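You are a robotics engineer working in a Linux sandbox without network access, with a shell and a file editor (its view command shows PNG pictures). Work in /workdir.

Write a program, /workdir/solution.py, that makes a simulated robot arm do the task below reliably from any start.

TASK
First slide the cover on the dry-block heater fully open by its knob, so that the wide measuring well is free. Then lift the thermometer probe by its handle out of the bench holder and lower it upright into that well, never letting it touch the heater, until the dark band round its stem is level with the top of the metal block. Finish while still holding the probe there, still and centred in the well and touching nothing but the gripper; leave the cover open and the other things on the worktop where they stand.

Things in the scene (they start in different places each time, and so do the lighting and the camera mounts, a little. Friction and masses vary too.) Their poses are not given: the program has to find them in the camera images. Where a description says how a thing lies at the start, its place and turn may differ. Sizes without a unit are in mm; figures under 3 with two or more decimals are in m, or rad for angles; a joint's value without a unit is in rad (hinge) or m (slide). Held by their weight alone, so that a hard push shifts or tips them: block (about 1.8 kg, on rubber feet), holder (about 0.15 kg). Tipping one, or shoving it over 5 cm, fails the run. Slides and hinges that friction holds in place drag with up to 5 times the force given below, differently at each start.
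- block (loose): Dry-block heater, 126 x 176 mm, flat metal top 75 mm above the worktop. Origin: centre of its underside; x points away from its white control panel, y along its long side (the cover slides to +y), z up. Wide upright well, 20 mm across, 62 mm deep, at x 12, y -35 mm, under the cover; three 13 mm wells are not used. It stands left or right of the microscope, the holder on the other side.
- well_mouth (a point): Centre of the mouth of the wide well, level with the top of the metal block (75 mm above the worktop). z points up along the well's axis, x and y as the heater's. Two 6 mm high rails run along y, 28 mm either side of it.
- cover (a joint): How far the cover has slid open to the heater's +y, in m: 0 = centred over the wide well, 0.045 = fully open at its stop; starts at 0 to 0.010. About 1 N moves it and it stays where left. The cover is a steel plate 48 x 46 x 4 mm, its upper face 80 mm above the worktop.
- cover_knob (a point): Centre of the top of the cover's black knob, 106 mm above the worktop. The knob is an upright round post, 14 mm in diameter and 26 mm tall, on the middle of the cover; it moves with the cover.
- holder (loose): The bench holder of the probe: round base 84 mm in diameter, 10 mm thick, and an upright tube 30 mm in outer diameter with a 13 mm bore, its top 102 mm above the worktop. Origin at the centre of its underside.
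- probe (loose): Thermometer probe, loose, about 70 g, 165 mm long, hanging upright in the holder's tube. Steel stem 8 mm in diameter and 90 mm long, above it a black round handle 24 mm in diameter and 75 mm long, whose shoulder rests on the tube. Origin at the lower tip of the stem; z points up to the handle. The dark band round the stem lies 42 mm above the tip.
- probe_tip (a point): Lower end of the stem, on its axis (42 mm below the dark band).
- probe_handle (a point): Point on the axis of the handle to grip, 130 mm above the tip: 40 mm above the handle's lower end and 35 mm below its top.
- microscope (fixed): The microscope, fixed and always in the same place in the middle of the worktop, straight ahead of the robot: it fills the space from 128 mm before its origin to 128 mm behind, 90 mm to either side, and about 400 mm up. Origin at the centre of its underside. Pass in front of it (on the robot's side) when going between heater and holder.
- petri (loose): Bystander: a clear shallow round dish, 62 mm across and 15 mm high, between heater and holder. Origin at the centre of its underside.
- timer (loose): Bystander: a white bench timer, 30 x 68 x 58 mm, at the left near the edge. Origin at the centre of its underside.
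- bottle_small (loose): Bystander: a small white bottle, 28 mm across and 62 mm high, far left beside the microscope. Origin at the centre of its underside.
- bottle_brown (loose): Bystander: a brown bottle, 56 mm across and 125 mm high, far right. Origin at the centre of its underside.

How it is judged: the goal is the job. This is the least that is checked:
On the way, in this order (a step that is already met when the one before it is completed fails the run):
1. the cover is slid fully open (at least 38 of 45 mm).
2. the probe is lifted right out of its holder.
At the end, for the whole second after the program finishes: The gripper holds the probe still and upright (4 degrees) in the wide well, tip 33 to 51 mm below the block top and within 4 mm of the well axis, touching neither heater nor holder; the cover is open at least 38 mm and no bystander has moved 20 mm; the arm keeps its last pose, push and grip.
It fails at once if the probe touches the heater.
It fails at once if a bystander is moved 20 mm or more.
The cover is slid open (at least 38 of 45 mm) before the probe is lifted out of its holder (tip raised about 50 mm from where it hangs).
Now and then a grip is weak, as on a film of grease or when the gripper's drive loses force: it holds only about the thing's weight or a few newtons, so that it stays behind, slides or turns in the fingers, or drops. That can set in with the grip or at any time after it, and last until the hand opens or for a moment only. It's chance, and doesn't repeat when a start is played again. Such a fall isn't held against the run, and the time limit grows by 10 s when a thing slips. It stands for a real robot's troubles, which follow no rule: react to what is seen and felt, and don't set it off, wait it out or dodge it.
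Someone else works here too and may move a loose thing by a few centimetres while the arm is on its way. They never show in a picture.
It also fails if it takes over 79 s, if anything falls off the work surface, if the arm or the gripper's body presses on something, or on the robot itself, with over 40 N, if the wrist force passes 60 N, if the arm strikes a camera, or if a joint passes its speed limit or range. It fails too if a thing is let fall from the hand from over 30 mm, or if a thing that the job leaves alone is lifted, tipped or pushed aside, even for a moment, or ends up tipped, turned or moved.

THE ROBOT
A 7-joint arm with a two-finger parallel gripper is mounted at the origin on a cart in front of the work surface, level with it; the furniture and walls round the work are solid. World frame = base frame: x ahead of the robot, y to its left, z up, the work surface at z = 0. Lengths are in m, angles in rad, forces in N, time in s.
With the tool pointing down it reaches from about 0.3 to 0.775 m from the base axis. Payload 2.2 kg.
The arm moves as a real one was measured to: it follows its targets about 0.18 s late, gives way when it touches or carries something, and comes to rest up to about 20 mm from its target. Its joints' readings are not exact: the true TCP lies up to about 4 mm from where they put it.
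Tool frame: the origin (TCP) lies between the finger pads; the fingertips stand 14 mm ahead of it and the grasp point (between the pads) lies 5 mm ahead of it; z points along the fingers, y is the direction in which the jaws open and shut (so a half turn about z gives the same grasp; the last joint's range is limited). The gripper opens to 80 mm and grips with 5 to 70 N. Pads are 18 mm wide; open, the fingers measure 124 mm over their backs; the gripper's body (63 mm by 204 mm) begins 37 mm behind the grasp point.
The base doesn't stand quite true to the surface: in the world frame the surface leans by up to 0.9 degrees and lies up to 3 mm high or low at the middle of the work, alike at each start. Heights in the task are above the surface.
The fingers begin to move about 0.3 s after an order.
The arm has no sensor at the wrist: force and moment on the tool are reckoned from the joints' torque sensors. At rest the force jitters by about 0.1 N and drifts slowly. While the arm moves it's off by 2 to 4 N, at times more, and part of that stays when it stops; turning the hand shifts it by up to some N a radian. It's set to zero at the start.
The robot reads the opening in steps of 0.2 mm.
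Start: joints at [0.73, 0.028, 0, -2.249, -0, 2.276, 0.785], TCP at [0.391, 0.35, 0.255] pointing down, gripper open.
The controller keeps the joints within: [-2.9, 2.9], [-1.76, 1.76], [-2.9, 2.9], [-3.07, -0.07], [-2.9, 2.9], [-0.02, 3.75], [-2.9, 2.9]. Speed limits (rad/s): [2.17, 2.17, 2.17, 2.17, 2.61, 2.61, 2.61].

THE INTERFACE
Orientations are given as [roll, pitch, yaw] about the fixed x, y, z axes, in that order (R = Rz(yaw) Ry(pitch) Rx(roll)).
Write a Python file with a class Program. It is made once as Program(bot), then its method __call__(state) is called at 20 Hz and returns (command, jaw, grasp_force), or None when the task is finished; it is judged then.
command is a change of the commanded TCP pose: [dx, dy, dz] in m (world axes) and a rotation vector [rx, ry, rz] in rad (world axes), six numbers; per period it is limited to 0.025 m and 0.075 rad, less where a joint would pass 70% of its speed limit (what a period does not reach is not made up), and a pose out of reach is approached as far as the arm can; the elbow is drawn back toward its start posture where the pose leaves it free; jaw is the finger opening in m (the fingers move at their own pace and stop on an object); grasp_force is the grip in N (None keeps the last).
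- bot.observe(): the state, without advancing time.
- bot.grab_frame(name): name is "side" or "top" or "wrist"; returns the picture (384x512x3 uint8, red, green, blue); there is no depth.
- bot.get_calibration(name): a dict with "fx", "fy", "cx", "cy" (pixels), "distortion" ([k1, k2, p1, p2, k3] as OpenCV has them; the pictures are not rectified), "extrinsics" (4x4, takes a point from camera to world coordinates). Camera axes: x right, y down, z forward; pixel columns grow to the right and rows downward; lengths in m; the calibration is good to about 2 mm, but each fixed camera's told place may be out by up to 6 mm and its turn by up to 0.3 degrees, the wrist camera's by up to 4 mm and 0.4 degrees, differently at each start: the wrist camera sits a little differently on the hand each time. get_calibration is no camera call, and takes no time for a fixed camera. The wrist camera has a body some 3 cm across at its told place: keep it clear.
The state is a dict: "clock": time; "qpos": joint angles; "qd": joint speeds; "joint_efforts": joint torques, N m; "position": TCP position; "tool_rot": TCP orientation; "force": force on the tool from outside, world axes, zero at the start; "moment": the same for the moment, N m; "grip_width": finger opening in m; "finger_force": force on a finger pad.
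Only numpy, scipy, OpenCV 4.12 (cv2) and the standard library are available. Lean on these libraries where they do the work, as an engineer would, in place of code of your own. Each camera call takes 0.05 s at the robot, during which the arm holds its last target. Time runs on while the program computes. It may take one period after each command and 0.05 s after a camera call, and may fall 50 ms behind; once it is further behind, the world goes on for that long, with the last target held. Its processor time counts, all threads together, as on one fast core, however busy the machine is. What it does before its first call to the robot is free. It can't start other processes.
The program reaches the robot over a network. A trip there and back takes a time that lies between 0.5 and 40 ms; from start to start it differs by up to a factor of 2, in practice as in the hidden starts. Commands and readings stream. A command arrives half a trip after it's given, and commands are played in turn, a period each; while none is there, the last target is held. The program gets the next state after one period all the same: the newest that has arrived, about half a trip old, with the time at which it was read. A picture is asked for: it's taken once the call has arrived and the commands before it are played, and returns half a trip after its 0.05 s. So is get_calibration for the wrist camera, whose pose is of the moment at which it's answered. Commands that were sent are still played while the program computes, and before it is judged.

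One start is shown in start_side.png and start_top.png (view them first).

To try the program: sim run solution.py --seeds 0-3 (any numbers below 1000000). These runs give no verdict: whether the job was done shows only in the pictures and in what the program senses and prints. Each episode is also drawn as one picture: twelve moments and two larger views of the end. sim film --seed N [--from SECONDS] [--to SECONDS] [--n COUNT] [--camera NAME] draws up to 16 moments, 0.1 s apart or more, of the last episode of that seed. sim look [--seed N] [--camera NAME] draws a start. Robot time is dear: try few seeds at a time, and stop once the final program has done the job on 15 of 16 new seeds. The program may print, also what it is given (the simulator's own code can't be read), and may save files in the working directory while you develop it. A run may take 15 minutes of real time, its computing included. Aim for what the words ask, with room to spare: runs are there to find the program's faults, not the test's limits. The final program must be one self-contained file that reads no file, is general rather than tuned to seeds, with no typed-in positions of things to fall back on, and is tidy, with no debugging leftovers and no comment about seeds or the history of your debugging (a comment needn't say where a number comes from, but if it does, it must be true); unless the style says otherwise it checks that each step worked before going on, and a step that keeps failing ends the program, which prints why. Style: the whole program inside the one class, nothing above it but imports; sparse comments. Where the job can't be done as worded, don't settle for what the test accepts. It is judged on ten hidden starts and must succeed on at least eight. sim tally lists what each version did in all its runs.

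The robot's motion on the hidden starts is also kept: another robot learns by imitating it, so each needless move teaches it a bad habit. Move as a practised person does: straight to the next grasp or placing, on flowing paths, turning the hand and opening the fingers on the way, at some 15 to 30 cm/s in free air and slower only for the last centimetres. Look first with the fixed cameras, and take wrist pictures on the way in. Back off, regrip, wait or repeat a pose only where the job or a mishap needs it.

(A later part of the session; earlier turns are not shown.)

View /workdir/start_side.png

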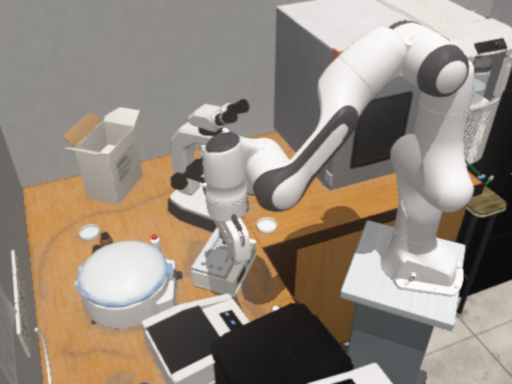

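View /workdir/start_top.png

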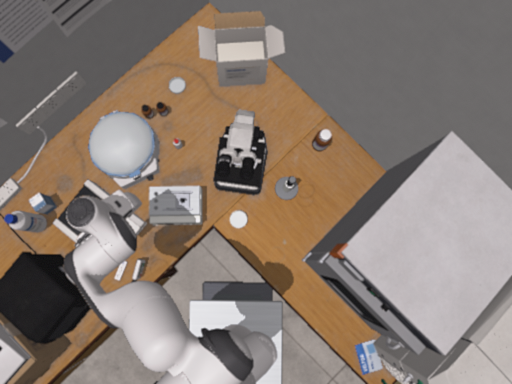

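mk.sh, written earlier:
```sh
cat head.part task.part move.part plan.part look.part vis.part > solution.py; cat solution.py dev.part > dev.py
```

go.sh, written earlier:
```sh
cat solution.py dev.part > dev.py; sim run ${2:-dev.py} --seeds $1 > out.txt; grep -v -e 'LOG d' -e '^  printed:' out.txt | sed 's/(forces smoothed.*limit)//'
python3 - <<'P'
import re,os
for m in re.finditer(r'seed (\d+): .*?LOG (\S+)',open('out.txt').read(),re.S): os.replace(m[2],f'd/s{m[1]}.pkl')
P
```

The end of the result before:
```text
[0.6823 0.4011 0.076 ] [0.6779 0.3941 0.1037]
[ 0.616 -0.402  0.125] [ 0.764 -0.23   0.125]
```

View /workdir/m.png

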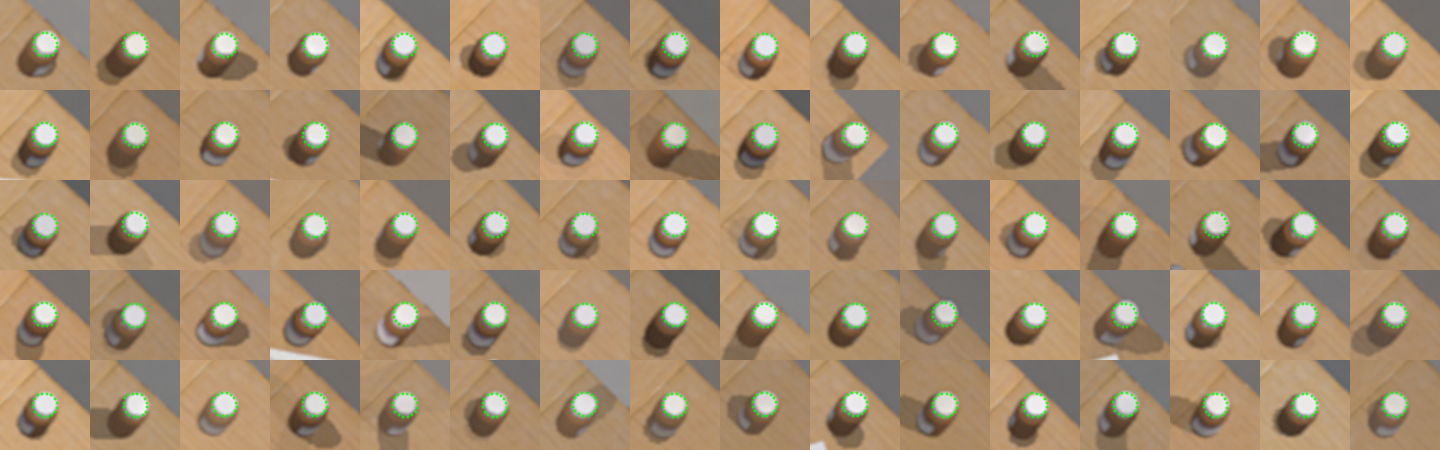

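```bash
cd /workdir; sh go.sh 1,15,37,51,55,75; python3 sm.py 1,15,37,51,55,75
```

View /workdir/m.png

```text
seed 1: stopped at 15.08 s: the program stopped with an error, or used up its computing time (15.08 s, 0.66 s of it while the program computed)
  peaks : {'wrist_N': 6.77, 'joint_speed': 0.52}
    Traceback (most recent call last):
      File "/workdir/dev.py", line 869, in __call__
        t=time.process_time(); r=super().__call__(st)
                                 ~~~~~~~~~~~~~~~~^^^^
      File "/workdir/dev.py", line 72, in __call__
        command = next(self.steps, None)
      File "/workdir/dev.py", line 87, in job
        yield from self.insist(self.dip_probe, "the probe could not be brought into the well")
      File "/workdir/dev.py", line 92, in insist
        if (yield from step()):
            ^^^^^^^^^^^^^^^^^
      File "/workdir/dev.py", line 265, in dip_probe
        if not (yield from self.reach(goal, track, self.headroom(), 0.105, 0.056, 0.045, 0.0018, self.grip_holds)):
                ^^^^^^^^^^^^^^^^^^^^^^^^^^^^^^^^^^^^^^^^^^^^^^^^^^^^^^^^^^^^^^^^^^^^^^^^^^^^^^^^^^^^^^^^^^^^^^^^^
      File "/workdir/dev.py", line 472, in reach
        arrived = yield from self.follow(corners, 0.27, steer)
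                  ^^^^^^^^^^^^^^^^^^^^^^^^^^^^^^^^^^^^^^^^^^^^
      File "/workdir/dev.py", line 418, in follow
        order = steer(done, along[-1] - done)
      File "/workdir/dev.py", line 450, in steer
        if near and track(view):
                    ~~~~~^^^^^^
      File "/workdir/dev.py", line 263, in track
        return self.unseen == 0 and self.track_heater(view) and self.heater[4] > 0.039
                                    ~~~~~~~~~~~~~~~~~^^^^^^
      File "/workdir/dev.py", line 614, in track_heater
        pose = self.locate(self.without_probe(view), self.heater_outline, self.heater,
      File "/workdir/dev.py", line 604, in locate
        if self.sample(view.clear, self.project(view, outline(pose, view.pose[:3, 3])[None, :26, :3])).mean() < 0.3:
                                                      ~~~~~~~^^^^^^^^^^^^^^^^^^^^^^^^
      File "/workdir/dev.py", line 692, in heater_outline
        return self.placed(parts + [self.well] * self.well_shows, pose[:3], rot)
                                   ~~~~~~~~~~~~^~~~~~~~~~~~~~~~~
    TypeError: can't multiply sequence by non-int of type 'numpy.bool'
seed 15: stopped at 16.25 s: the program stopped with an error, or used up its computing time (16.25 s, 0.82 s of it while the program computed)
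  peaks : {'wrist_N': 8.0, 'joint_speed': 0.38}
    Traceback (most recent call last):
      File "/workdir/dev.py", line 869, in __call__
        t=time.process_time(); r=super().__call__(st)
                                 ~~~~~~~~~~~~~~~~^^^^
      File "/workdir/dev.py", line 72, in __call__
        command = next(self.steps, None)
      File "/workdir/dev.py", line 87, in job
        yield from self.insist(self.dip_probe, "the probe could not be brought into the well")
      File "/workdir/dev.py", line 92, in insist
        if (yield from step()):
            ^^^^^^^^^^^^^^^^^
      File "/workdir/dev.py", line 265, in dip_probe
        if not (yield from self.reach(goal, track, self.headroom(), 0.105, 0.056, 0.045, 0.0018, self.grip_holds)):
                ^^^^^^^^^^^^^^^^^^^^^^^^^^^^^^^^^^^^^^^^^^^^^^^^^^^^^^^^^^^^^^^^^^^^^^^^^^^^^^^^^^^^^^^^^^^^^^^^^
      File "/workdir/dev.py", line 472, in reach
        arrived = yield from self.follow(corners, 0.27, steer)
                  ^^^^^^^^^^^^^^^^^^^^^^^^^^^^^^^^^^^^^^^^^^^^
      File "/workdir/dev.py", line 418, in follow
        order = steer(done, along[-1] - done)
      File "/workdir/dev.py", line 450, in steer
        if near and track(view):
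                    ~~~~~^^^^^^
      File "/workdir/dev.py", line 263, in track
        return self.unseen == 0 and self.track_heater(view) and self.heater[4] > 0.039
                                    ~~~~~~~~~~~~~~~~~^^^^^^
      File "/workdir/dev.py", line 614, in track_heater
        pose = self.locate(self.without_probe(view), self.heater_outline, self.heater,
      File "/workdir/dev.py", line 604, in locate
        if self.sample(view.clear, self.project(view, outline(pose, view.pose[:3, 3])[None, :26, :3])).mean() < 0.3:
                                                      ~~~~~~~^^^^^^^^^^^^^^^^^^^^^^^^
      File "/workdir/dev.py", line 692, in heater_outline
        return self.placed(parts + [self.well] * self.well_shows, pose[:3], rot)
                                   ~~~~~~~~~~~~^~~~~~~~~~~~~~~~~
    TypeError: can't multiply sequence by non-int of type 'numpy.bool'
    9.9 s: the probe has slipped by 5 mm
seed 37: stopped at 14.63 s: the program stopped with an error, or used up its computing time (14.63 s, 0.78 s of it while the program computed)
  peaks : {'wrist_N': 5.39, 'joint_speed': 0.55}
    Traceback (most recent call last):
      File "/workdir/dev.py", line 869, in __call__
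        t=time.process_time(); r=super().__call__(st)
                                 ~~~~~~~~~~~~~~~~^^^^
      File "/workdir/dev.py", line 72, in __call__
        command = next(self.steps, None)
      File "/workdir/dev.py", line 87, in job
        yield from self.insist(self.dip_probe, "the probe could not be brought into the well")
      File "/workdir/dev.py", line 92, in insist
        if (yield from step()):
            ^^^^^^^^^^^^^^^^^
      File "/workdir/dev.py", line 265, in dip_probe
        if not (yield from self.reach(goal, track, self.headroom(), 0.105, 0.056, 0.045, 0.0018, self.grip_holds)):
                ^^^^^^^^^^^^^^^^^^^^^^^^^^^^^^^^^^^^^^^^^^^^^^^^^^^^^^^^^^^^^^^^^^^^^^^^^^^^^^^^^^^^^^^^^^^^^^^^^
      File "/workdir/dev.py", line 472, in reach
        arrived = yield from self.follow(corners, 0.27, steer)
                  ^^^^^^^^^^^^^^^^^^^^^^^^^^^^^^^^^^^^^^^^^^^^
      File "/workdir/dev.py", line 418, in follow
        order = steer(done, along[-1] - done)
      File "/workdir/dev.py", line 450, in steer
        if near and track(view):
                    ~~~~~^^^^^^
      File "/workdir/dev.py", line 263, in track
        return self.unseen == 0 and self.track_heater(view) and self.heater[4] > 0.039
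                                    ~~~~~~~~~~~~~~~~~^^^^^^
      File "/workdir/dev.py", line 614, in track_heater
        pose = self.locate(self.without_probe(view), self.heater_outline, self.heater,
      File "/workdir/dev.py", line 604, in locate
        if self.sample(view.clear, self.project(view, outline(pose, view.pose[:3, 3])[None, :26, :3])).mean() < 0.3:
                                                      ~~~~~~~^^^^^^^^^^^^^^^^^^^^^^^^
      File "/workdir/dev.py", line 692, in heater_outline
        return self.placed(parts + [self.well] * self.well_shows, pose[:3], rot)
                                   ~~~~~~~~~~~~^~~~~~~~~~~~~~~~~
    TypeError: can't multiply sequence by non-int of type 'numpy.bool'
seed 51: stopped at 15.95 s: the program stopped with an error, or used up its computing time (15.95 s, 0.73 s of it while the program computed)
  peaks : {'wrist_N': 5.9, 'joint_speed': 0.6}
    Traceback (most recent call last):
      File "/workdir/dev.py", line 869, in __call__
        t=time.process_time(); r=super().__call__(st)
                                 ~~~~~~~~~~~~~~~~^^^^
      File "/workdir/dev.py", line 72, in __call__
        command = next(self.steps, None)
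      File "/workdir/dev.py", line 87, in job
        yield from self.insist(self.dip_probe, "the probe could not be brought into the well")
      File "/workdir/dev.py", line 92, in insist
        if (yield from step()):
            ^^^^^^^^^^^^^^^^^
      File "/workdir/dev.py", line 265, in dip_probe
        if not (yield from self.reach(goal, track, self.headroom(), 0.105, 0.056, 0.045, 0.0018, self.grip_holds)):
                ^^^^^^^^^^^^^^^^^^^^^^^^^^^^^^^^^^^^^^^^^^^^^^^^^^^^^^^^^^^^^^^^^^^^^^^^^^^^^^^^^^^^^^^^^^^^^^^^^
      File "/workdir/dev.py", line 472, in reach
        arrived = yield from self.follow(corners, 0.27, steer)
                  ^^^^^^^^^^^^^^^^^^^^^^^^^^^^^^^^^^^^^^^^^^^^
      File "/workdir/dev.py", line 418, in follow
        order = steer(done, along[-1] - done)
      File "/workdir/dev.py", line 450, in steer
        if near and track(view):
                    ~~~~~^^^^^^
      File "/workdir/dev.py", line 263, in track
        return self.unseen == 0 and self.track_heater(view) and self.heater[4] > 0.039
                                    ~~~~~~~~~~~~~~~~~^^^^^^
      File "/workdir/dev.py", line 614, in track_heater
        pose = self.locate(self.without_probe(view), self.heater_outline, self.heater,
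      File "/workdir/dev.py", line 604, in locate
        if self.sample(view.clear, self.project(view, outline(pose, view.pose[:3, 3])[None, :26, :3])).mean() < 0.3:
                                                      ~~~~~~~^^^^^^^^^^^^^^^^^^^^^^^^
      File "/workdir/dev.py", line 692, in heater_outline
        return self.placed(parts + [self.well] * self.well_shows, pose[:3], rot)
                                   ~~~~~~~~~~~~^~~~~~~~~~~~~~~~~
    TypeError: can't multiply sequence by non-int of type 'numpy.bool'
seed 55: stopped at 16.20 s: the program stopped with an error, or used up its computing time (16.2 s, 0.82 s of it while the program computed)
  peaks : {'wrist_N': 6.11, 'joint_speed': 0.52}; upsets: ['block was moved 21 mm at 3.4 s']
    Traceback (most recent call last):
      File "/workdir/dev.py", line 869, in __call__
        t=time.process_time(); r=super().__call__(st)
                                 ~~~~~~~~~~~~~~~~^^^^
      File "/workdir/dev.py", line 72, in __call__
        command = next(self.steps, None)
      File "/workdir/dev.py", line 87, in job
        yield from self.insist(self.dip_probe, "the probe could not be brought into the well")
      File "/workdir/dev.py", line 92, in insist
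        if (yield from step()):
            ^^^^^^^^^^^^^^^^^
      File "/workdir/dev.py", line 265, in dip_probe
        if not (yield from self.reach(goal, track, self.headroom(), 0.105, 0.056, 0.045, 0.0018, self.grip_holds)):
                ^^^^^^^^^^^^^^^^^^^^^^^^^^^^^^^^^^^^^^^^^^^^^^^^^^^^^^^^^^^^^^^^^^^^^^^^^^^^^^^^^^^^^^^^^^^^^^^^^
      File "/workdir/dev.py", line 472, in reach
        arrived = yield from self.follow(corners, 0.27, steer)
                  ^^^^^^^^^^^^^^^^^^^^^^^^^^^^^^^^^^^^^^^^^^^^
      File "/workdir/dev.py", line 418, in follow
        order = steer(done, along[-1] - done)
      File "/workdir/dev.py", line 450, in steer
        if near and track(view):
                    ~~~~~^^^^^^
      File "/workdir/dev.py", line 263, in track
        return self.unseen == 0 and self.track_heater(view) and self.heater[4] > 0.039
                                    ~~~~~~~~~~~~~~~~~^^^^^^
      File "/workdir/dev.py", line 614, in track_heater
        pose = self.locate(self.without_probe(view), self.heater_outline, self.heater,
      File "/workdir/dev.py", line 604, in locate
        if self.sample(view.clear, self.project(view, outline(pose, view.pose[:3, 3])[None, :26, :3])).mean() < 0.3:
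                                                      ~~~~~~~^^^^^^^^^^^^^^^^^^^^^^^^
      File "/workdir/dev.py", line 692, in heater_outline
        return self.placed(parts + [self.well] * self.well_shows, pose[:3], rot)
                                   ~~~~~~~~~~~~^~~~~~~~~~~~~~~~~
    TypeError: can't multiply sequence by non-int of type 'numpy.bool'
seed 75: stopped at 19.01 s: the program stopped with an error, or used up its computing time (19.01 s, 0.88 s of it while the program computed)
  peaks : {'wrist_N': 7.75, 'joint_speed': 0.51}; upsets: ['block was moved 33 mm at 1.4 s']
    Traceback (most recent call last):
      File "/workdir/dev.py", line 869, in __call__
        t=time.process_time(); r=super().__call__(st)
                                 ~~~~~~~~~~~~~~~~^^^^
      File "/workdir/dev.py", line 72, in __call__
        command = next(self.steps, None)
      File "/workdir/dev.py", line 87, in job
        yield from self.insist(self.dip_probe, "the probe could not be brought into the well")
      File "/workdir/dev.py", line 92, in insist
        if (yield from step()):
            ^^^^^^^^^^^^^^^^^
      File "/workdir/dev.py", line 265, in dip_probe
        if not (yield from self.reach(goal, track, self.headroom(), 0.105, 0.056, 0.045, 0.0018, self.grip_holds)):
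                ^^^^^^^^^^^^^^^^^^^^^^^^^^^^^^^^^^^^^^^^^^^^^^^^^^^^^^^^^^^^^^^^^^^^^^^^^^^^^^^^^^^^^^^^^^^^^^^^^
      File "/workdir/dev.py", line 472, in reach
        arrived = yield from self.follow(corners, 0.27, steer)
                  ^^^^^^^^^^^^^^^^^^^^^^^^^^^^^^^^^^^^^^^^^^^^
      File "/workdir/dev.py", line 418, in follow
        order = steer(done, along[-1] - done)
      File "/workdir/dev.py", line 450, in steer
        if near and track(view):
                    ~~~~~^^^^^^
      File "/workdir/dev.py", line 263, in track
        return self.unseen == 0 and self.track_heater(view) and self.heater[4] > 0.039
                                    ~~~~~~~~~~~~~~~~~^^^^^^
      File "/workdir/dev.py", line 614, in track_heater
        pose = self.locate(self.without_probe(view), self.heater_outline, self.heater,
      File "/workdir/dev.py", line 604, in locate
        if self.sample(view.clear, self.project(view, outline(pose, view.pose[:3, 3])[None, :26, :3])).mean() < 0.3:
                                                      ~~~~~~~^^^^^^^^^^^^^^^^^^^^^^^^
      File "/workdir/dev.py", line 692, in heater_outline
        return self.placed(parts + [self.well] * self.well_shows, pose[:3], rot)
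                                   ~~~~~~~~~~~~^~~~~~~~~~~~~~~~~
    TypeError: can't multiply sequence by non-int of type 'numpy.bool'
    6.0 s: not lined up with the target
seed 1 drawn, picture: /workdir/pics/film_19_1.png
seed 15 drawn, picture: /workdir/pics/film_19_15.png
seed 37 drawn, picture: /workdir/pics/film_19_37.png
seed 51 drawn, picture: /workdir/pics/film_19_51.png
seed 55 drawn, picture: /workdir/pics/film_19_55.png
seed 75 drawn, picture: /workdir/pics/film_19_75.png
6 run
  1 T 14.9 clear  13 lean 25/20 cover 44.9 tip [-104.9  137.8   67.3] max 0.0 lift 2.6 tilt 0.6 held [ 0.  -0.1  2.8] still 3.4 endv 252.8
 15 T 16.1 clear  19 lean  0/30 cover 44.7 tip [-117.5 -117.9   68.9] max 0.0 lift 3.3 tilt 0.7 held [0.5 0.5 0.6] still 4.3 endv 258.4
 37 T 14.5 clear  24 lean 15/-1 cover 45.3 tip [-122.6  120.4   69.1] max 0.0 lift 2.0 tilt 0.9 held [1.2 0.  2.1] still 3.2 endv 255.4
 51 T 15.8 clear  20 lean 15/19 cover 44.6 tip [-91.6 101.6  66.7] max 0.0 lift 3.4 tilt 0.7 held [-0.8  0.3  3.6] still 3.3 endv 240.9
 55 T 16.0 clear  23 lean 30/20 cover 44.8 tip [-77.8 109.6  67.4] max 0.0 lift 3.1 tilt 0.2 held [0.9 0.1 2.1] still 3.3 endv 244.0
 75 T 18.9 clear -22 lean  0/24 cover 44.8 tip [-122.4  -30.8   66.7] max 0.0 lift 0.8 tilt 0.4 held [1.3 0.1 2.1] still 5.7 endv 210.3
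```

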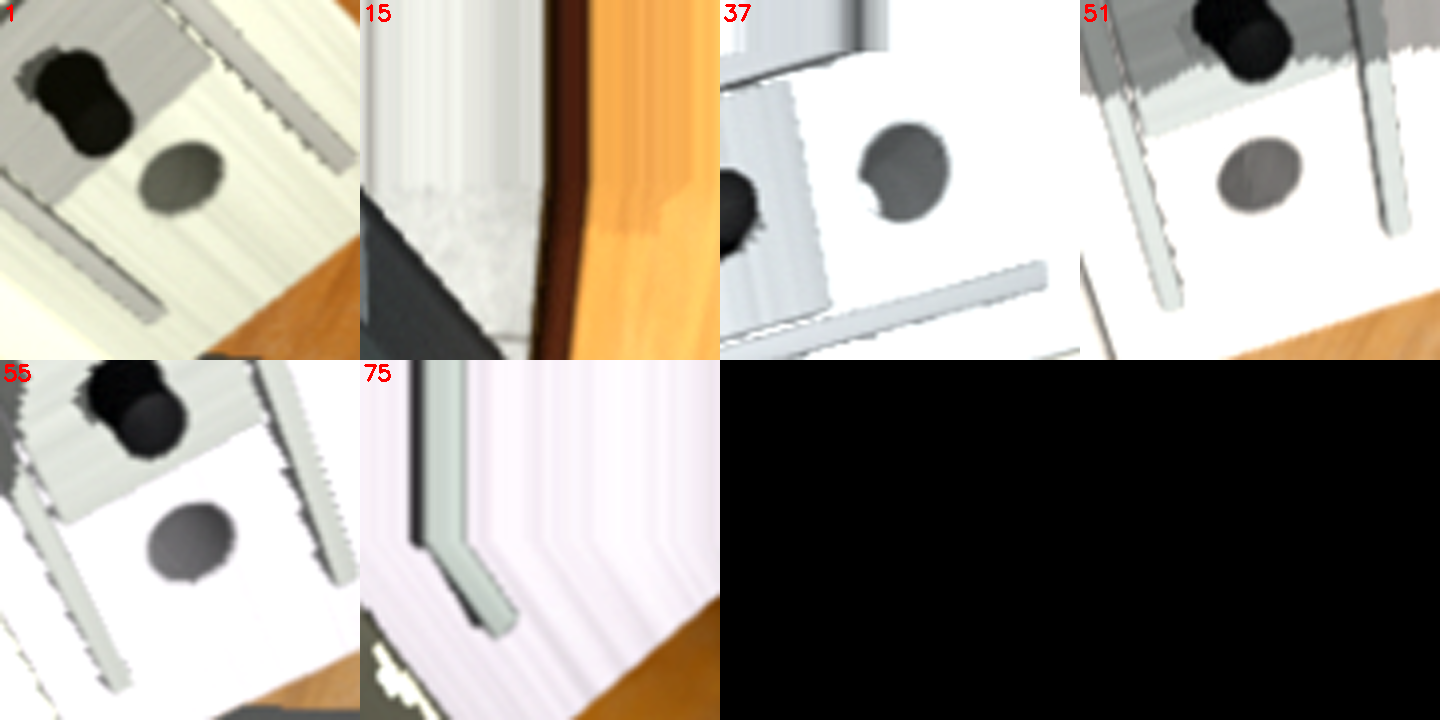

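```bash
cd /workdir; sed -i 's/parts + \[self.well\] \* self.well_shows/parts + [self.well] if self.well_shows else parts/' vis.part; sed -i 's/grep -v -e/grep -v -e "^        " -e/' go.sh; sh mk.sh; python3 -c "
from an import *
R=load(15);fits(R,6,15);I=[frame(R,i) for i in(9,10,11,12)];print([round(s[0]['finger_force']) for s in R['s'] if 8.5<s[2]<11])
curves(load(37))
R=load(75);print();fits(R,0,7);I+=[frame(R,i) for i in(3,4,6,12)]
for s in R['s'][10:90:4]:print('%.2f'%s[2],s[3].round(3),v.clearance(s[3]).round(3))
mont(I,4)"
```

View /workdir/m.png

View /workdir/m2.png

```text
7 7.38 holder 387.3 -296.6 -0.2 -0.0 -0.1 8.7 -0.1 | 0.63 57
8 7.70 holder 387.3 -294.9 -1.7 -0.1 0.2 -6.9 -0.2 | 0.70 82
8 7.70 holder 387.3 -295.0 -1.7 -0.1 0.2 -7.6 -0.2 | 0.68 82
9 8.03 holder 386.9 -292.2 -3.5 0.1 0.0 6.1 2.3 | 0.85 86
10 8.37 holder 387.0 -291.6 -2.8 0.1 0.1 -2.0 6.7 | 0.84 86
11 9.50 probe_ -0.8 0.2 2.0 524.4 -5.3 | 0.73 45
12 9.93 probe_ 0.6 0.0 5.4 548.9 -5.2 | 0.64 47
13 10.31 probe_ 0.2 0.1 3.7 546.6 -3.4 | 0.50 46
13 10.31 probe_ 6.7 0.0 15.0 522.2 -0.0 | 0.68 50
14 10.98 holder 388.1 -290.7 -0.1 0.1 0.4 -7.6 10.7 | 0.75 67
15 11.31 holder 388.5 -290.4 0.2 -0.1 0.1 -4.9 5.2 | 0.83 72
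16 11.64 holder 388.3 -290.1 -0.1 -0.1 0.2 0.8 -0.8 | 0.87 86
17 11.97 holder 386.7 -291.4 -2.3 0.0 0.2 -6.4 8.7 | 0.79 86
18 12.31 holder 387.1 -291.8 -2.6 -0.1 0.2 -5.3 5.9 | 0.81 86
19 13.28 probe_ -1.0 0.2 2.6 533.0 -0.2 | 0.73 45
20 13.71 probe_ -0.9 0.2 2.4 531.9 -1.9 | 0.73 45
21 14.13 probe_ -0.8 0.2 2.3 526.2 -1.8 | 0.73 45
22 14.57 probe_ -0.2 0.3 1.4 505.9 1.5 | 0.98 45
23 15.00 probe_ 0.1 0.4 1.1 502.3 2.8 | 1.00 45
[0, 0, 0, 0, 0, 0, 0, 0, 0, 0, 0, 0, 0, 0, 0, 0, 0, 0, 40, 40, 22, 5, 3, 3, 3, 3, 3, 3, 3, 3, 3, 3, 3, 3, 3, 3, 3, 3, 0, 0, 0, 0, 0, 0]

0 0.09 pad_ou -4.7 -2.1 0.4 | 0.75 64
1 0.09 heater 473.2 159.8 75.3 115.4 1.9 0.0 -0.0 | 0.89 114
1 0.09 holder 547.2 -213.8 -0.0 0.0 0.1 -0.0 -0.0 | 0.85 86
2 1.92 heater 483.2 144.6 77.4 97.2 4.3 -4.5 -0.7 | 0.30 114
2 1.92 heater 508.1 146.3 77.1 108.2 1.4 5.7 2.0 | 0.81 114
3 2.28 heater 508.8 143.8 75.7 104.6 1.3 3.0 2.7 | 0.87 114
4 2.62 heater 508.1 146.6 75.2 110.8 1.4 1.6 3.3 | 0.91 114
5 2.95 heater 508.3 146.5 76.3 111.2 1.3 1.9 1.8 | 0.91 114
6 3.28 heater 508.0 146.7 76.3 110.0 1.2 1.5 3.7 | 0.90 113
7 3.62 heater 508.3 146.4 76.4 110.6 1.3 2.1 2.4 | 0.88 110
8 3.94 heater 508.1 146.6 76.4 108.0 1.2 0.4 2.1 | 0.89 109
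9 4.27 heater 508.3 146.5 76.6 107.7 1.4 1.7 1.2 | 0.95 105
10 4.59 heater 508.2 146.6 76.5 106.5 1.4 2.3 3.4 | 0.91 102
11 4.92 heater 508.0 146.8 76.4 107.6 1.2 -0.4 4.9 | 0.91 107
12 5.25 heater 508.2 147.0 76.6 111.3 1.1 -1.2 5.1 | 0.90 105
13 5.58 heater 508.1 146.9 76.6 111.8 1.1 -1.7 5.2 | 0.92 104
14 5.92 heater 508.1 147.0 76.6 111.7 1.2 -0.1 3.5 | 0.91 104
15 6.25 heater 508.1 147.1 76.6 109.7 1.2 0.7 1.0 | 0.84 103
16 6.58 heater 508.2 147.0 77.3 113.3 1.2 3.8 -1.9 | 0.84 104
17 6.91 heater 508.0 147.2 76.1 106.6 1.3 5.6 -0.1 | 0.81 103
1.29 [0.411 0.301 0.225 0.56  0.006 0.015] 0.154
1.49 [0.425 0.268 0.211 0.427 0.005 0.011] 0.116
1.69 [0.44  0.235 0.196 0.294 0.003 0.008] 0.081
2.05 [0.465 0.18  0.172 0.119 0.001 0.002] 0.034
2.33 [0.475 0.162 0.148 0.133 0.    0.   ] 0.013
2.62 [0.478 0.16  0.128 0.214 0.    0.   ] 0.003
2.82 [0.48  0.159 0.127 0.299 0.    0.   ] -0.005
3.10 [0.482 0.158 0.127 0.385 0.    0.   ] -0.012
3.38 [0.483 0.157 0.127 0.47  0.    0.   ] -0.02
3.67 [0.485 0.157 0.127 0.555 0.    0.   ] -0.027
3.94 [0.487 0.156 0.128 0.641 0.    0.   ] -0.026
4.14 [0.489 0.155 0.128 0.726 0.    0.   ] -0.022
4.42 [0.491 0.154 0.128 0.812 0.    0.   ] -0.018
4.69 [0.493 0.154 0.128 0.897 0.    0.   ] -0.013
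4.97 [0.495 0.153 0.128 0.982 0.    0.   ] -0.008
5.25 [0.497 0.152 0.128 1.068 0.    0.   ] -0.003
5.45 [0.499 0.152 0.128 1.153 0.    0.   ] 0.002
5.73 [0.501 0.151 0.128 1.239 0.    0.   ] 0.008
6.02 [0.502 0.15  0.129 1.306 0.    0.   ] 0.012
6.30 [0.504 0.15  0.148 1.414 0.    0.   ] 0.02
```

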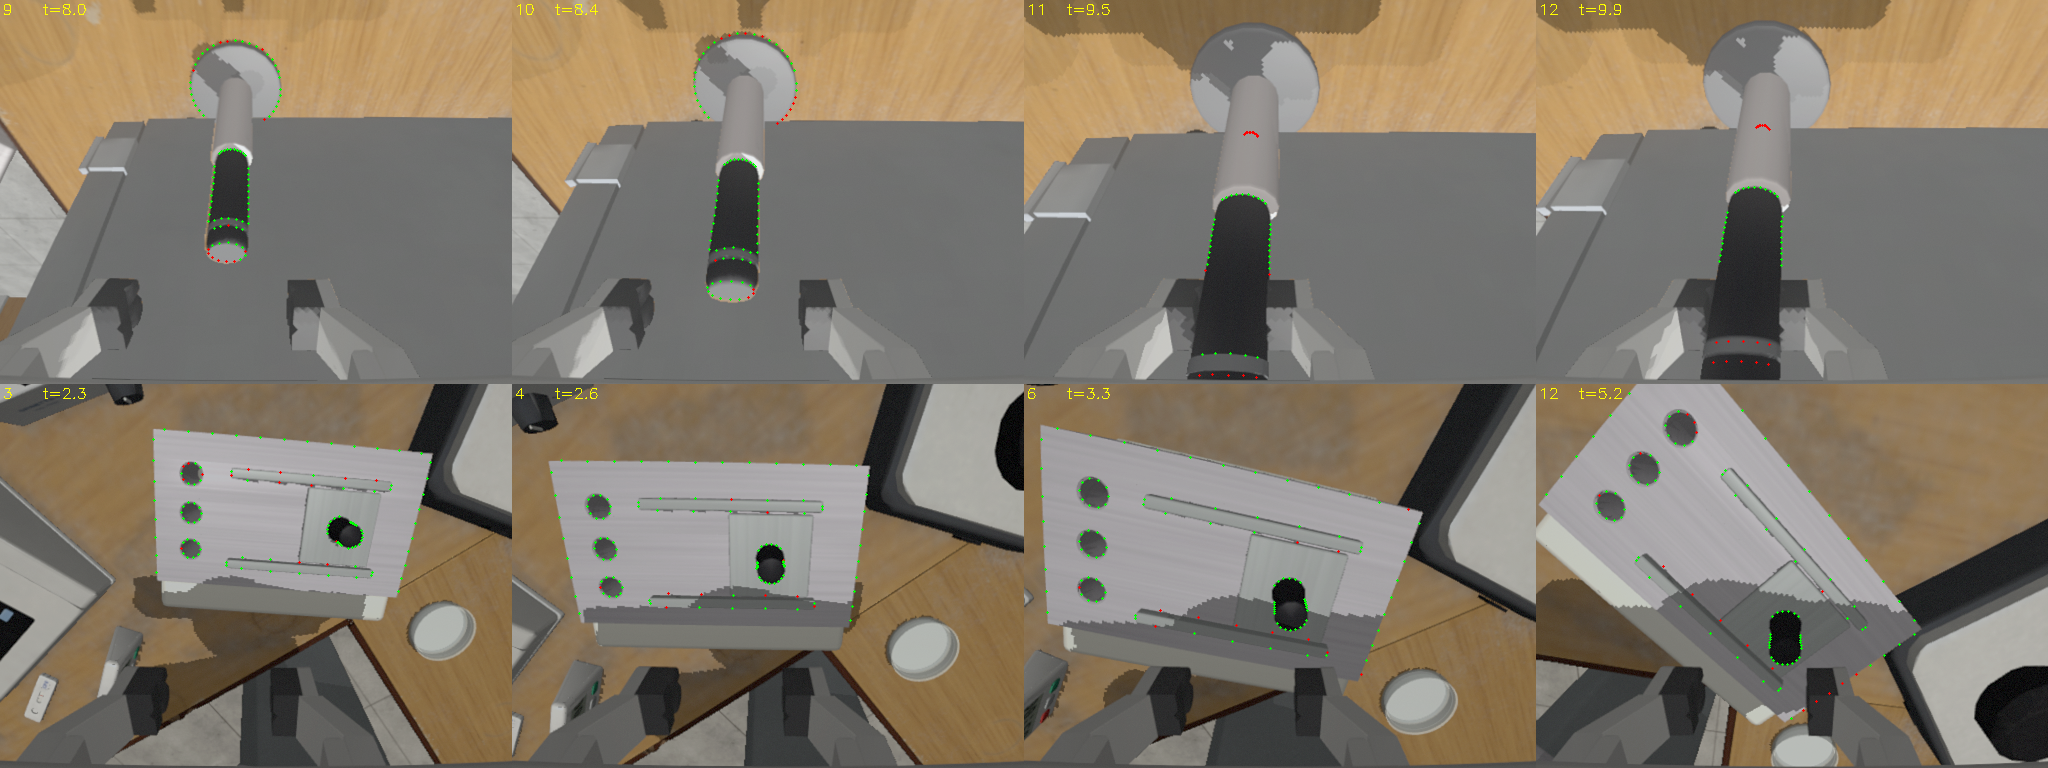

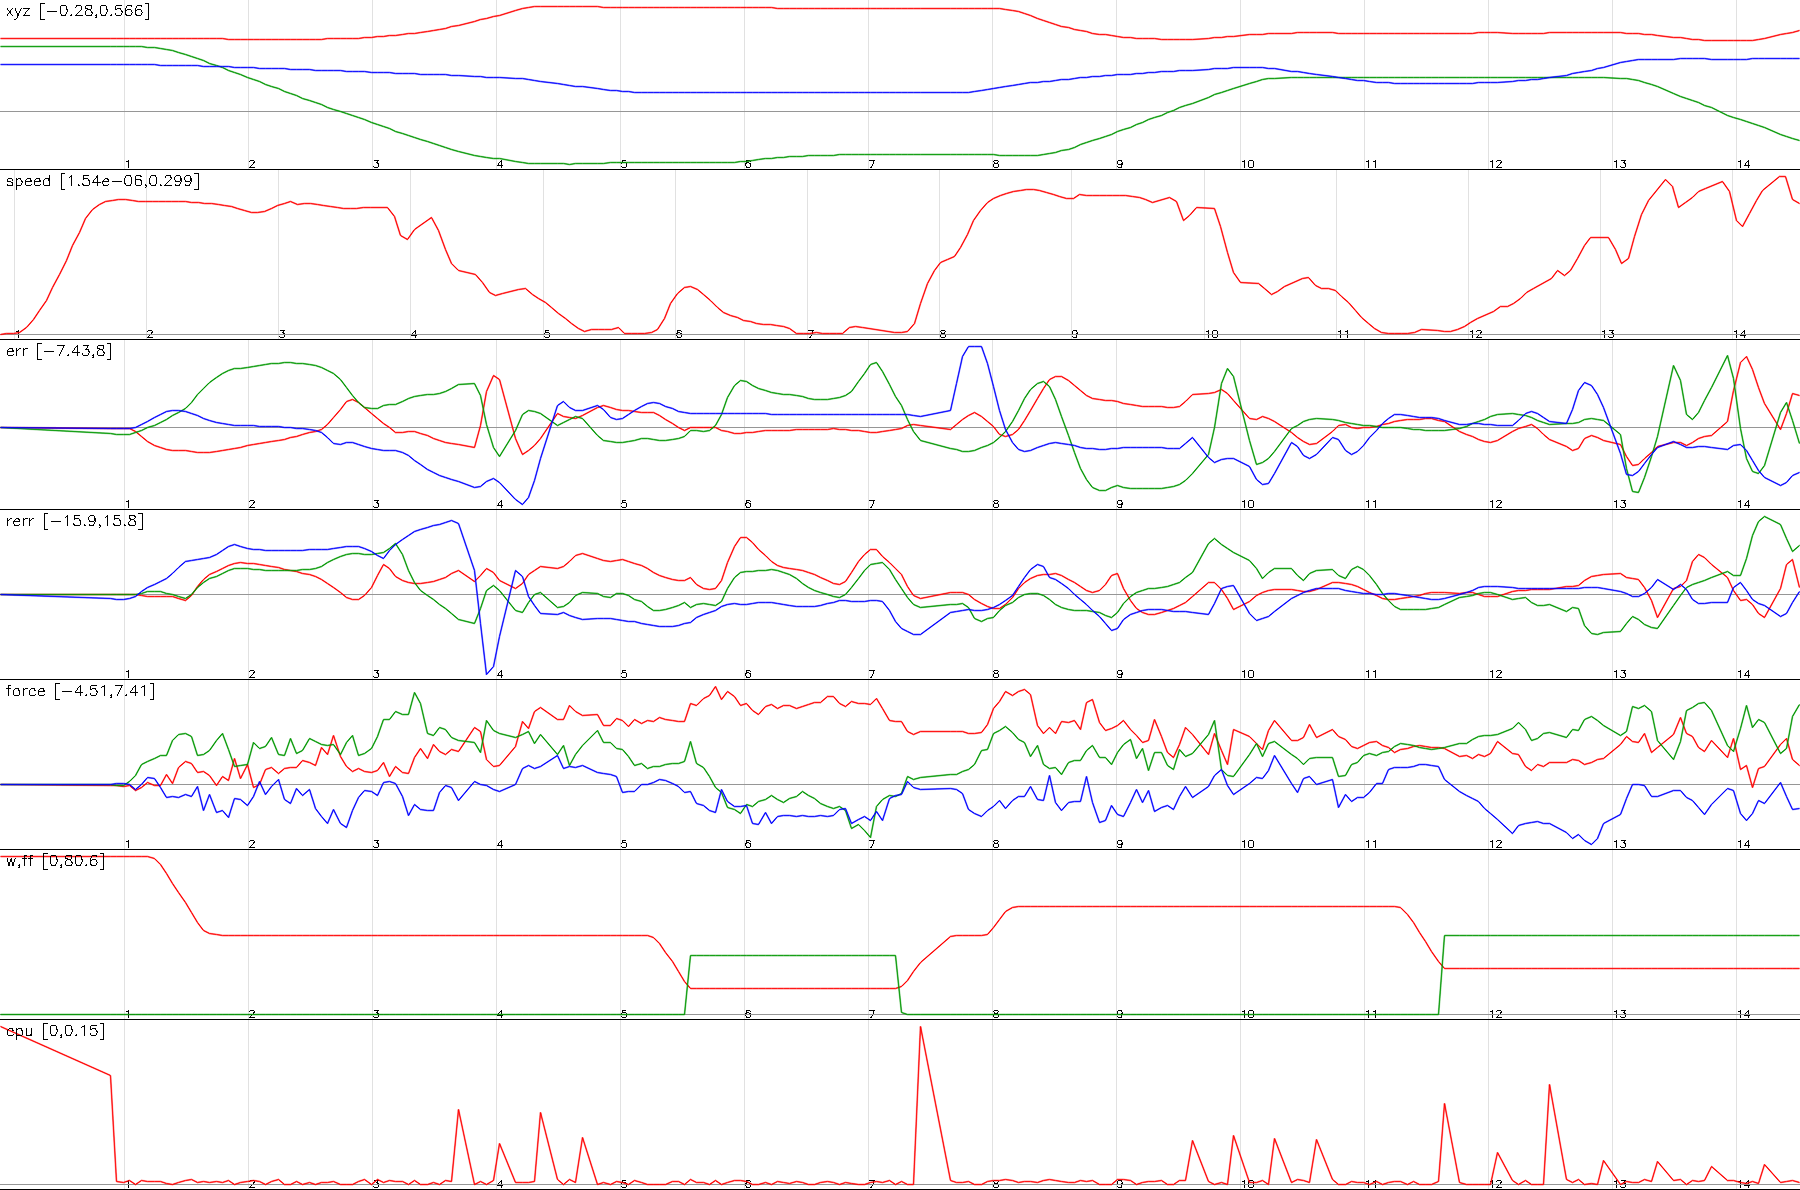

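```bash
cd /workdir; cat > t10.py <<'E'
from rp import *
I=[]
for se in eval(sys.argv[1]):
    R=load(se);L=[l for l in R['l'] if l[6] is not None];F=[f for f in R['f'] if f[2][:2]=='pr' and f[3]['matched'][:12].mean()>.6]
    l=[l for l in L if l[0]==F[2][0]][0];p,w=setup(R,l);p.track_probe(w);w=p.from_hand(w);o,rot=p.tip_in_hand(p.held),p.probe_axes(p.held)
    e=(w.pose[:3,3]-o)@rot;e[2]=0;e/=norm(e);z=np.arange(-.012,.012,.00025);g=v.sample(w.image,v.project(w,o+(e*.004+np.outer(z,[0,0,1]))@rot.T)[None])[0];d=norm(g[8:]-g[:-8],axis=1)
    print(se,'holder',(L[0][5]*1e3).round(1),'heatz %.1f'%(L[0][4][2]*1e3-75),'kin',(L[0][6]*1e3).round(1),'handle',(L[1][6]*1e3).round(1),'band',(F[-1][3]['pose']*1e3).round(1),'tip edge %.1f'%(z[4:-4][d.argmax()]*1e3))
    I.append(draw(w,np.vstack([p.probe_outline(p.held,w.pose[:3,3]),p.placed([p.arc([0,0,0],.004,0,12)],o,rot)]),None,3,(250,950),str(se)))
mont(I,8)
E
python3 t10.py 2,5,37,1,51,55,75,15
```

View /workdir/m.png

```text
2 holder [ 504.1 -223.8    0.1   -0.     0.1   -4.2    3.3] heatz 1.7 kin [-1.4  0.   4.3  6.9  0. ] handle [-1.8 -0.1  4.4  3.1  2.9] band [-1.8 -0.1  7.6  0.2 -3.5] tip edge 0.5
5 holder [551.1 169.3   1.6  -0.1  -0.    4.6   5.5] heatz -0.4 kin [-1.7  0.   4.6  3.4  0. ] handle [-2.   0.3  5.2 -4.4 -4.7] band [-2.5  0.1  5.9 -2.5 -5.1] tip edge 1.3
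37 holder [419.8 184.   -0.4  -0.1   0.1   1.2  -1.5] heatz -0.3 kin [0.4 0.  4.3 1.8 0. ] handle [ 0.8 -0.   2.6 -1.7 -0.3] band [ 1.3  0.   2.1 -3.6  0.1] tip edge -7.2
1 holder [436.1 143.7  -0.   -0.    0.1   2.5   5.9] heatz -0.3 kin [ -0.5   0.    5.5 346.5   0. ] handle [ -0.4  -0.3   3.5 350.7   4.9] band [ -0.1  -0.1   3.1 341.2  11.4] tip edge 0.5
51 holder [452.5 143.5   0.7   0.    0.1   5.2   7. ] heatz -0.8 kin [ -1.1   0.    5.1 348.4   0. ] handle [ -1.    0.    3.9 348.8   3. ] band [ -0.8   0.3   3.6 345.3   9. ] tip edge 0.0
55 holder [501.8 181.1  -0.2   0.1   0.1  -0.3   6.1] heatz -0.2 kin [ -0.4   0.    5.7 344.8   0. ] handle [  0.2  -0.3   3.2 346.1   5.3] band [  0.6   0.1   2.5 336.4  15.1] tip edge -0.5
75 holder [ 547.8 -213.2   -0.9    0.1    0.     4.9    9.1] heatz 2.0 kin [  0.5   0.    4.4 436.    0. ] handle [  0.9   0.2   2.7 427.6  -0.9] band [  1.3   0.2   2.1 418.3  -2.6] tip edge -0.5
15 holder [ 387.  -291.6   -2.8    0.1    0.1   -2.     6.7] heatz 2.4 kin [ -0.9   0.    5.  521.8   0. ] handle [ -0.8   0.2   2.  524.4  -5.3] band [  0.5   0.6   0.6 496.4   4.5] tip edge -1.0
```

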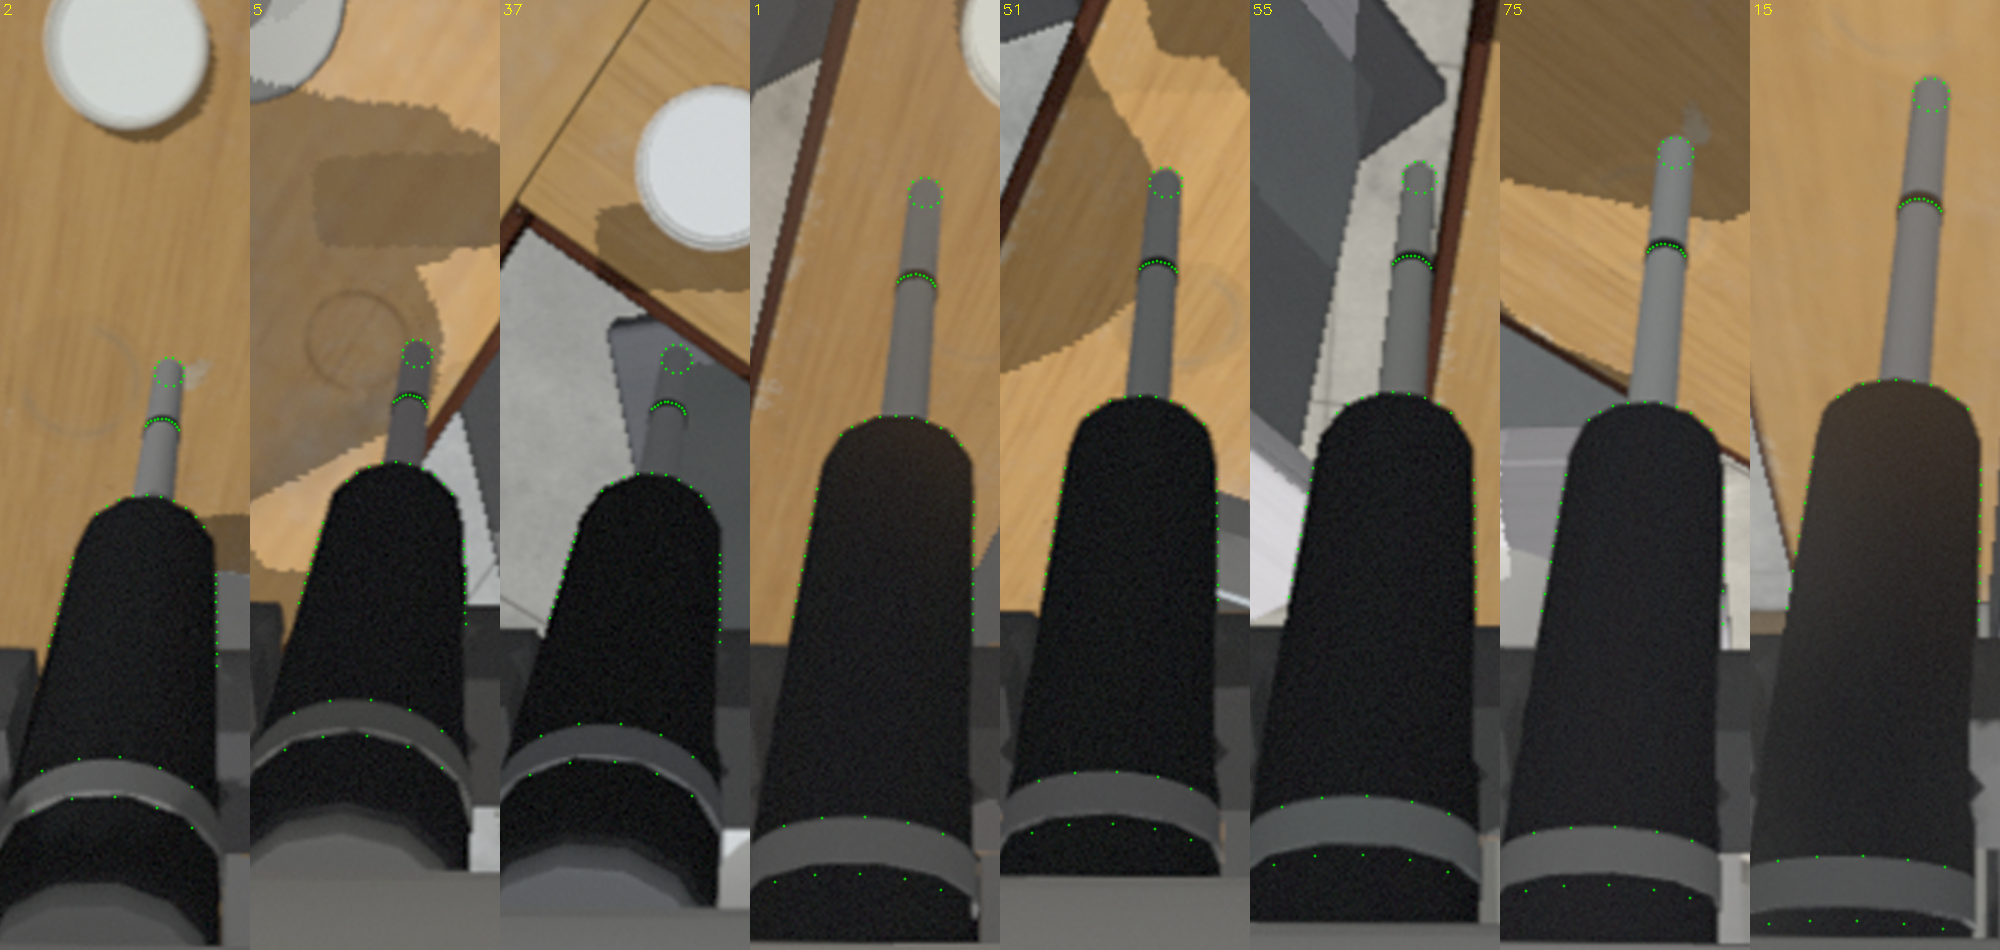

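```bash
cd /workdir; cat > t11.py <<'E'
from rp import *
from vt import bundle
it=[];x=[.0402,.0438,.0122,.1495,.0118,.1552,.0109,.0912,.0117];sp=[.0005,.0005,.0003,.001,.0003,.001,.0007,.001,.0003];SE=(2,4,5,16,22,37,1,51,55,75,15)
for k,se in enumerate(SE):
    R=load(se);L=[l for l in R['l'] if l[6] is not None];kin=(L[3] if se==15 else L[0])[6]
    for l in (L[7:9] if se==15 else L[4:6]):
        p,w=setup(R,l);w=p.from_hand(w);w.clear[300:356,200:270]=1
        def fn(x,w=w,k=k):
            h=x[9+5*k:14+5*k];rot,tip=v.probe_axes(h),v.tip_in_hand(h);e=(w.pose[:3,3]-tip)@rot;fa=np.arctan2(e[1],e[0]);P=v.post(e,x[8],.097,.122,x[6:8],10)+[v.arc([0,0,0],.004,3,8,fa,1.2)]
            for r,z,o in((.0041,x[0],-1),(.0041,x[1],1),(x[2],x[3],1),(x[4],x[5],-1)):P.append(v.arc([0,0,z],r,0,7,fa,1.));P[-1][:,6:9]=0,0,o
            return w,v.placed(P,tip,rot)
        it.append(fn)
    x+=list(kin-[0,0,.0005,0,0]);sp+=[.0005,.001,.0008,.005,.01]
import vt;vt.v=v
y=bundle(it,x,sp,(8,7,6,4,3,2,2));print(y[:9]*1e3);print(((y-x)[9:].reshape(-1,5)*1e3).round(1))
E
python3 t11.py
```

```text
median resid 0.18320104028768258 inl 0.9866141732283464
[ 39.5108  43.2837  12.378  150.6631  11.7748 154.7265  11.0531  90.9656  11.8527]
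[[ -0.6  -0.    0.3  -5.3   2.7]
 [ -0.4   0.    0.5 -14.3   7.7]
 [ -0.5   0.3   0.8  -9.   -4.5]
 [ -0.1  -0.2   0.   -4.9   7.8]
 [ -0.1  -0.1  -0.1  -1.2   5.9]
 [ -0.2  -0.1  -0.7  -1.6  -0.6]
 [ -0.4  -0.3  -0.7  -1.3   9.8]
 [ -0.4   0.1   0.1  -1.3   8.1]
 [ -0.   -0.1  -1.1  -2.7  13.1]
 [ -0.4  -0.    0.2  -7.9  -2.5]
 [ -0.2   0.1  -1.3  -5.1   1. ]]
```

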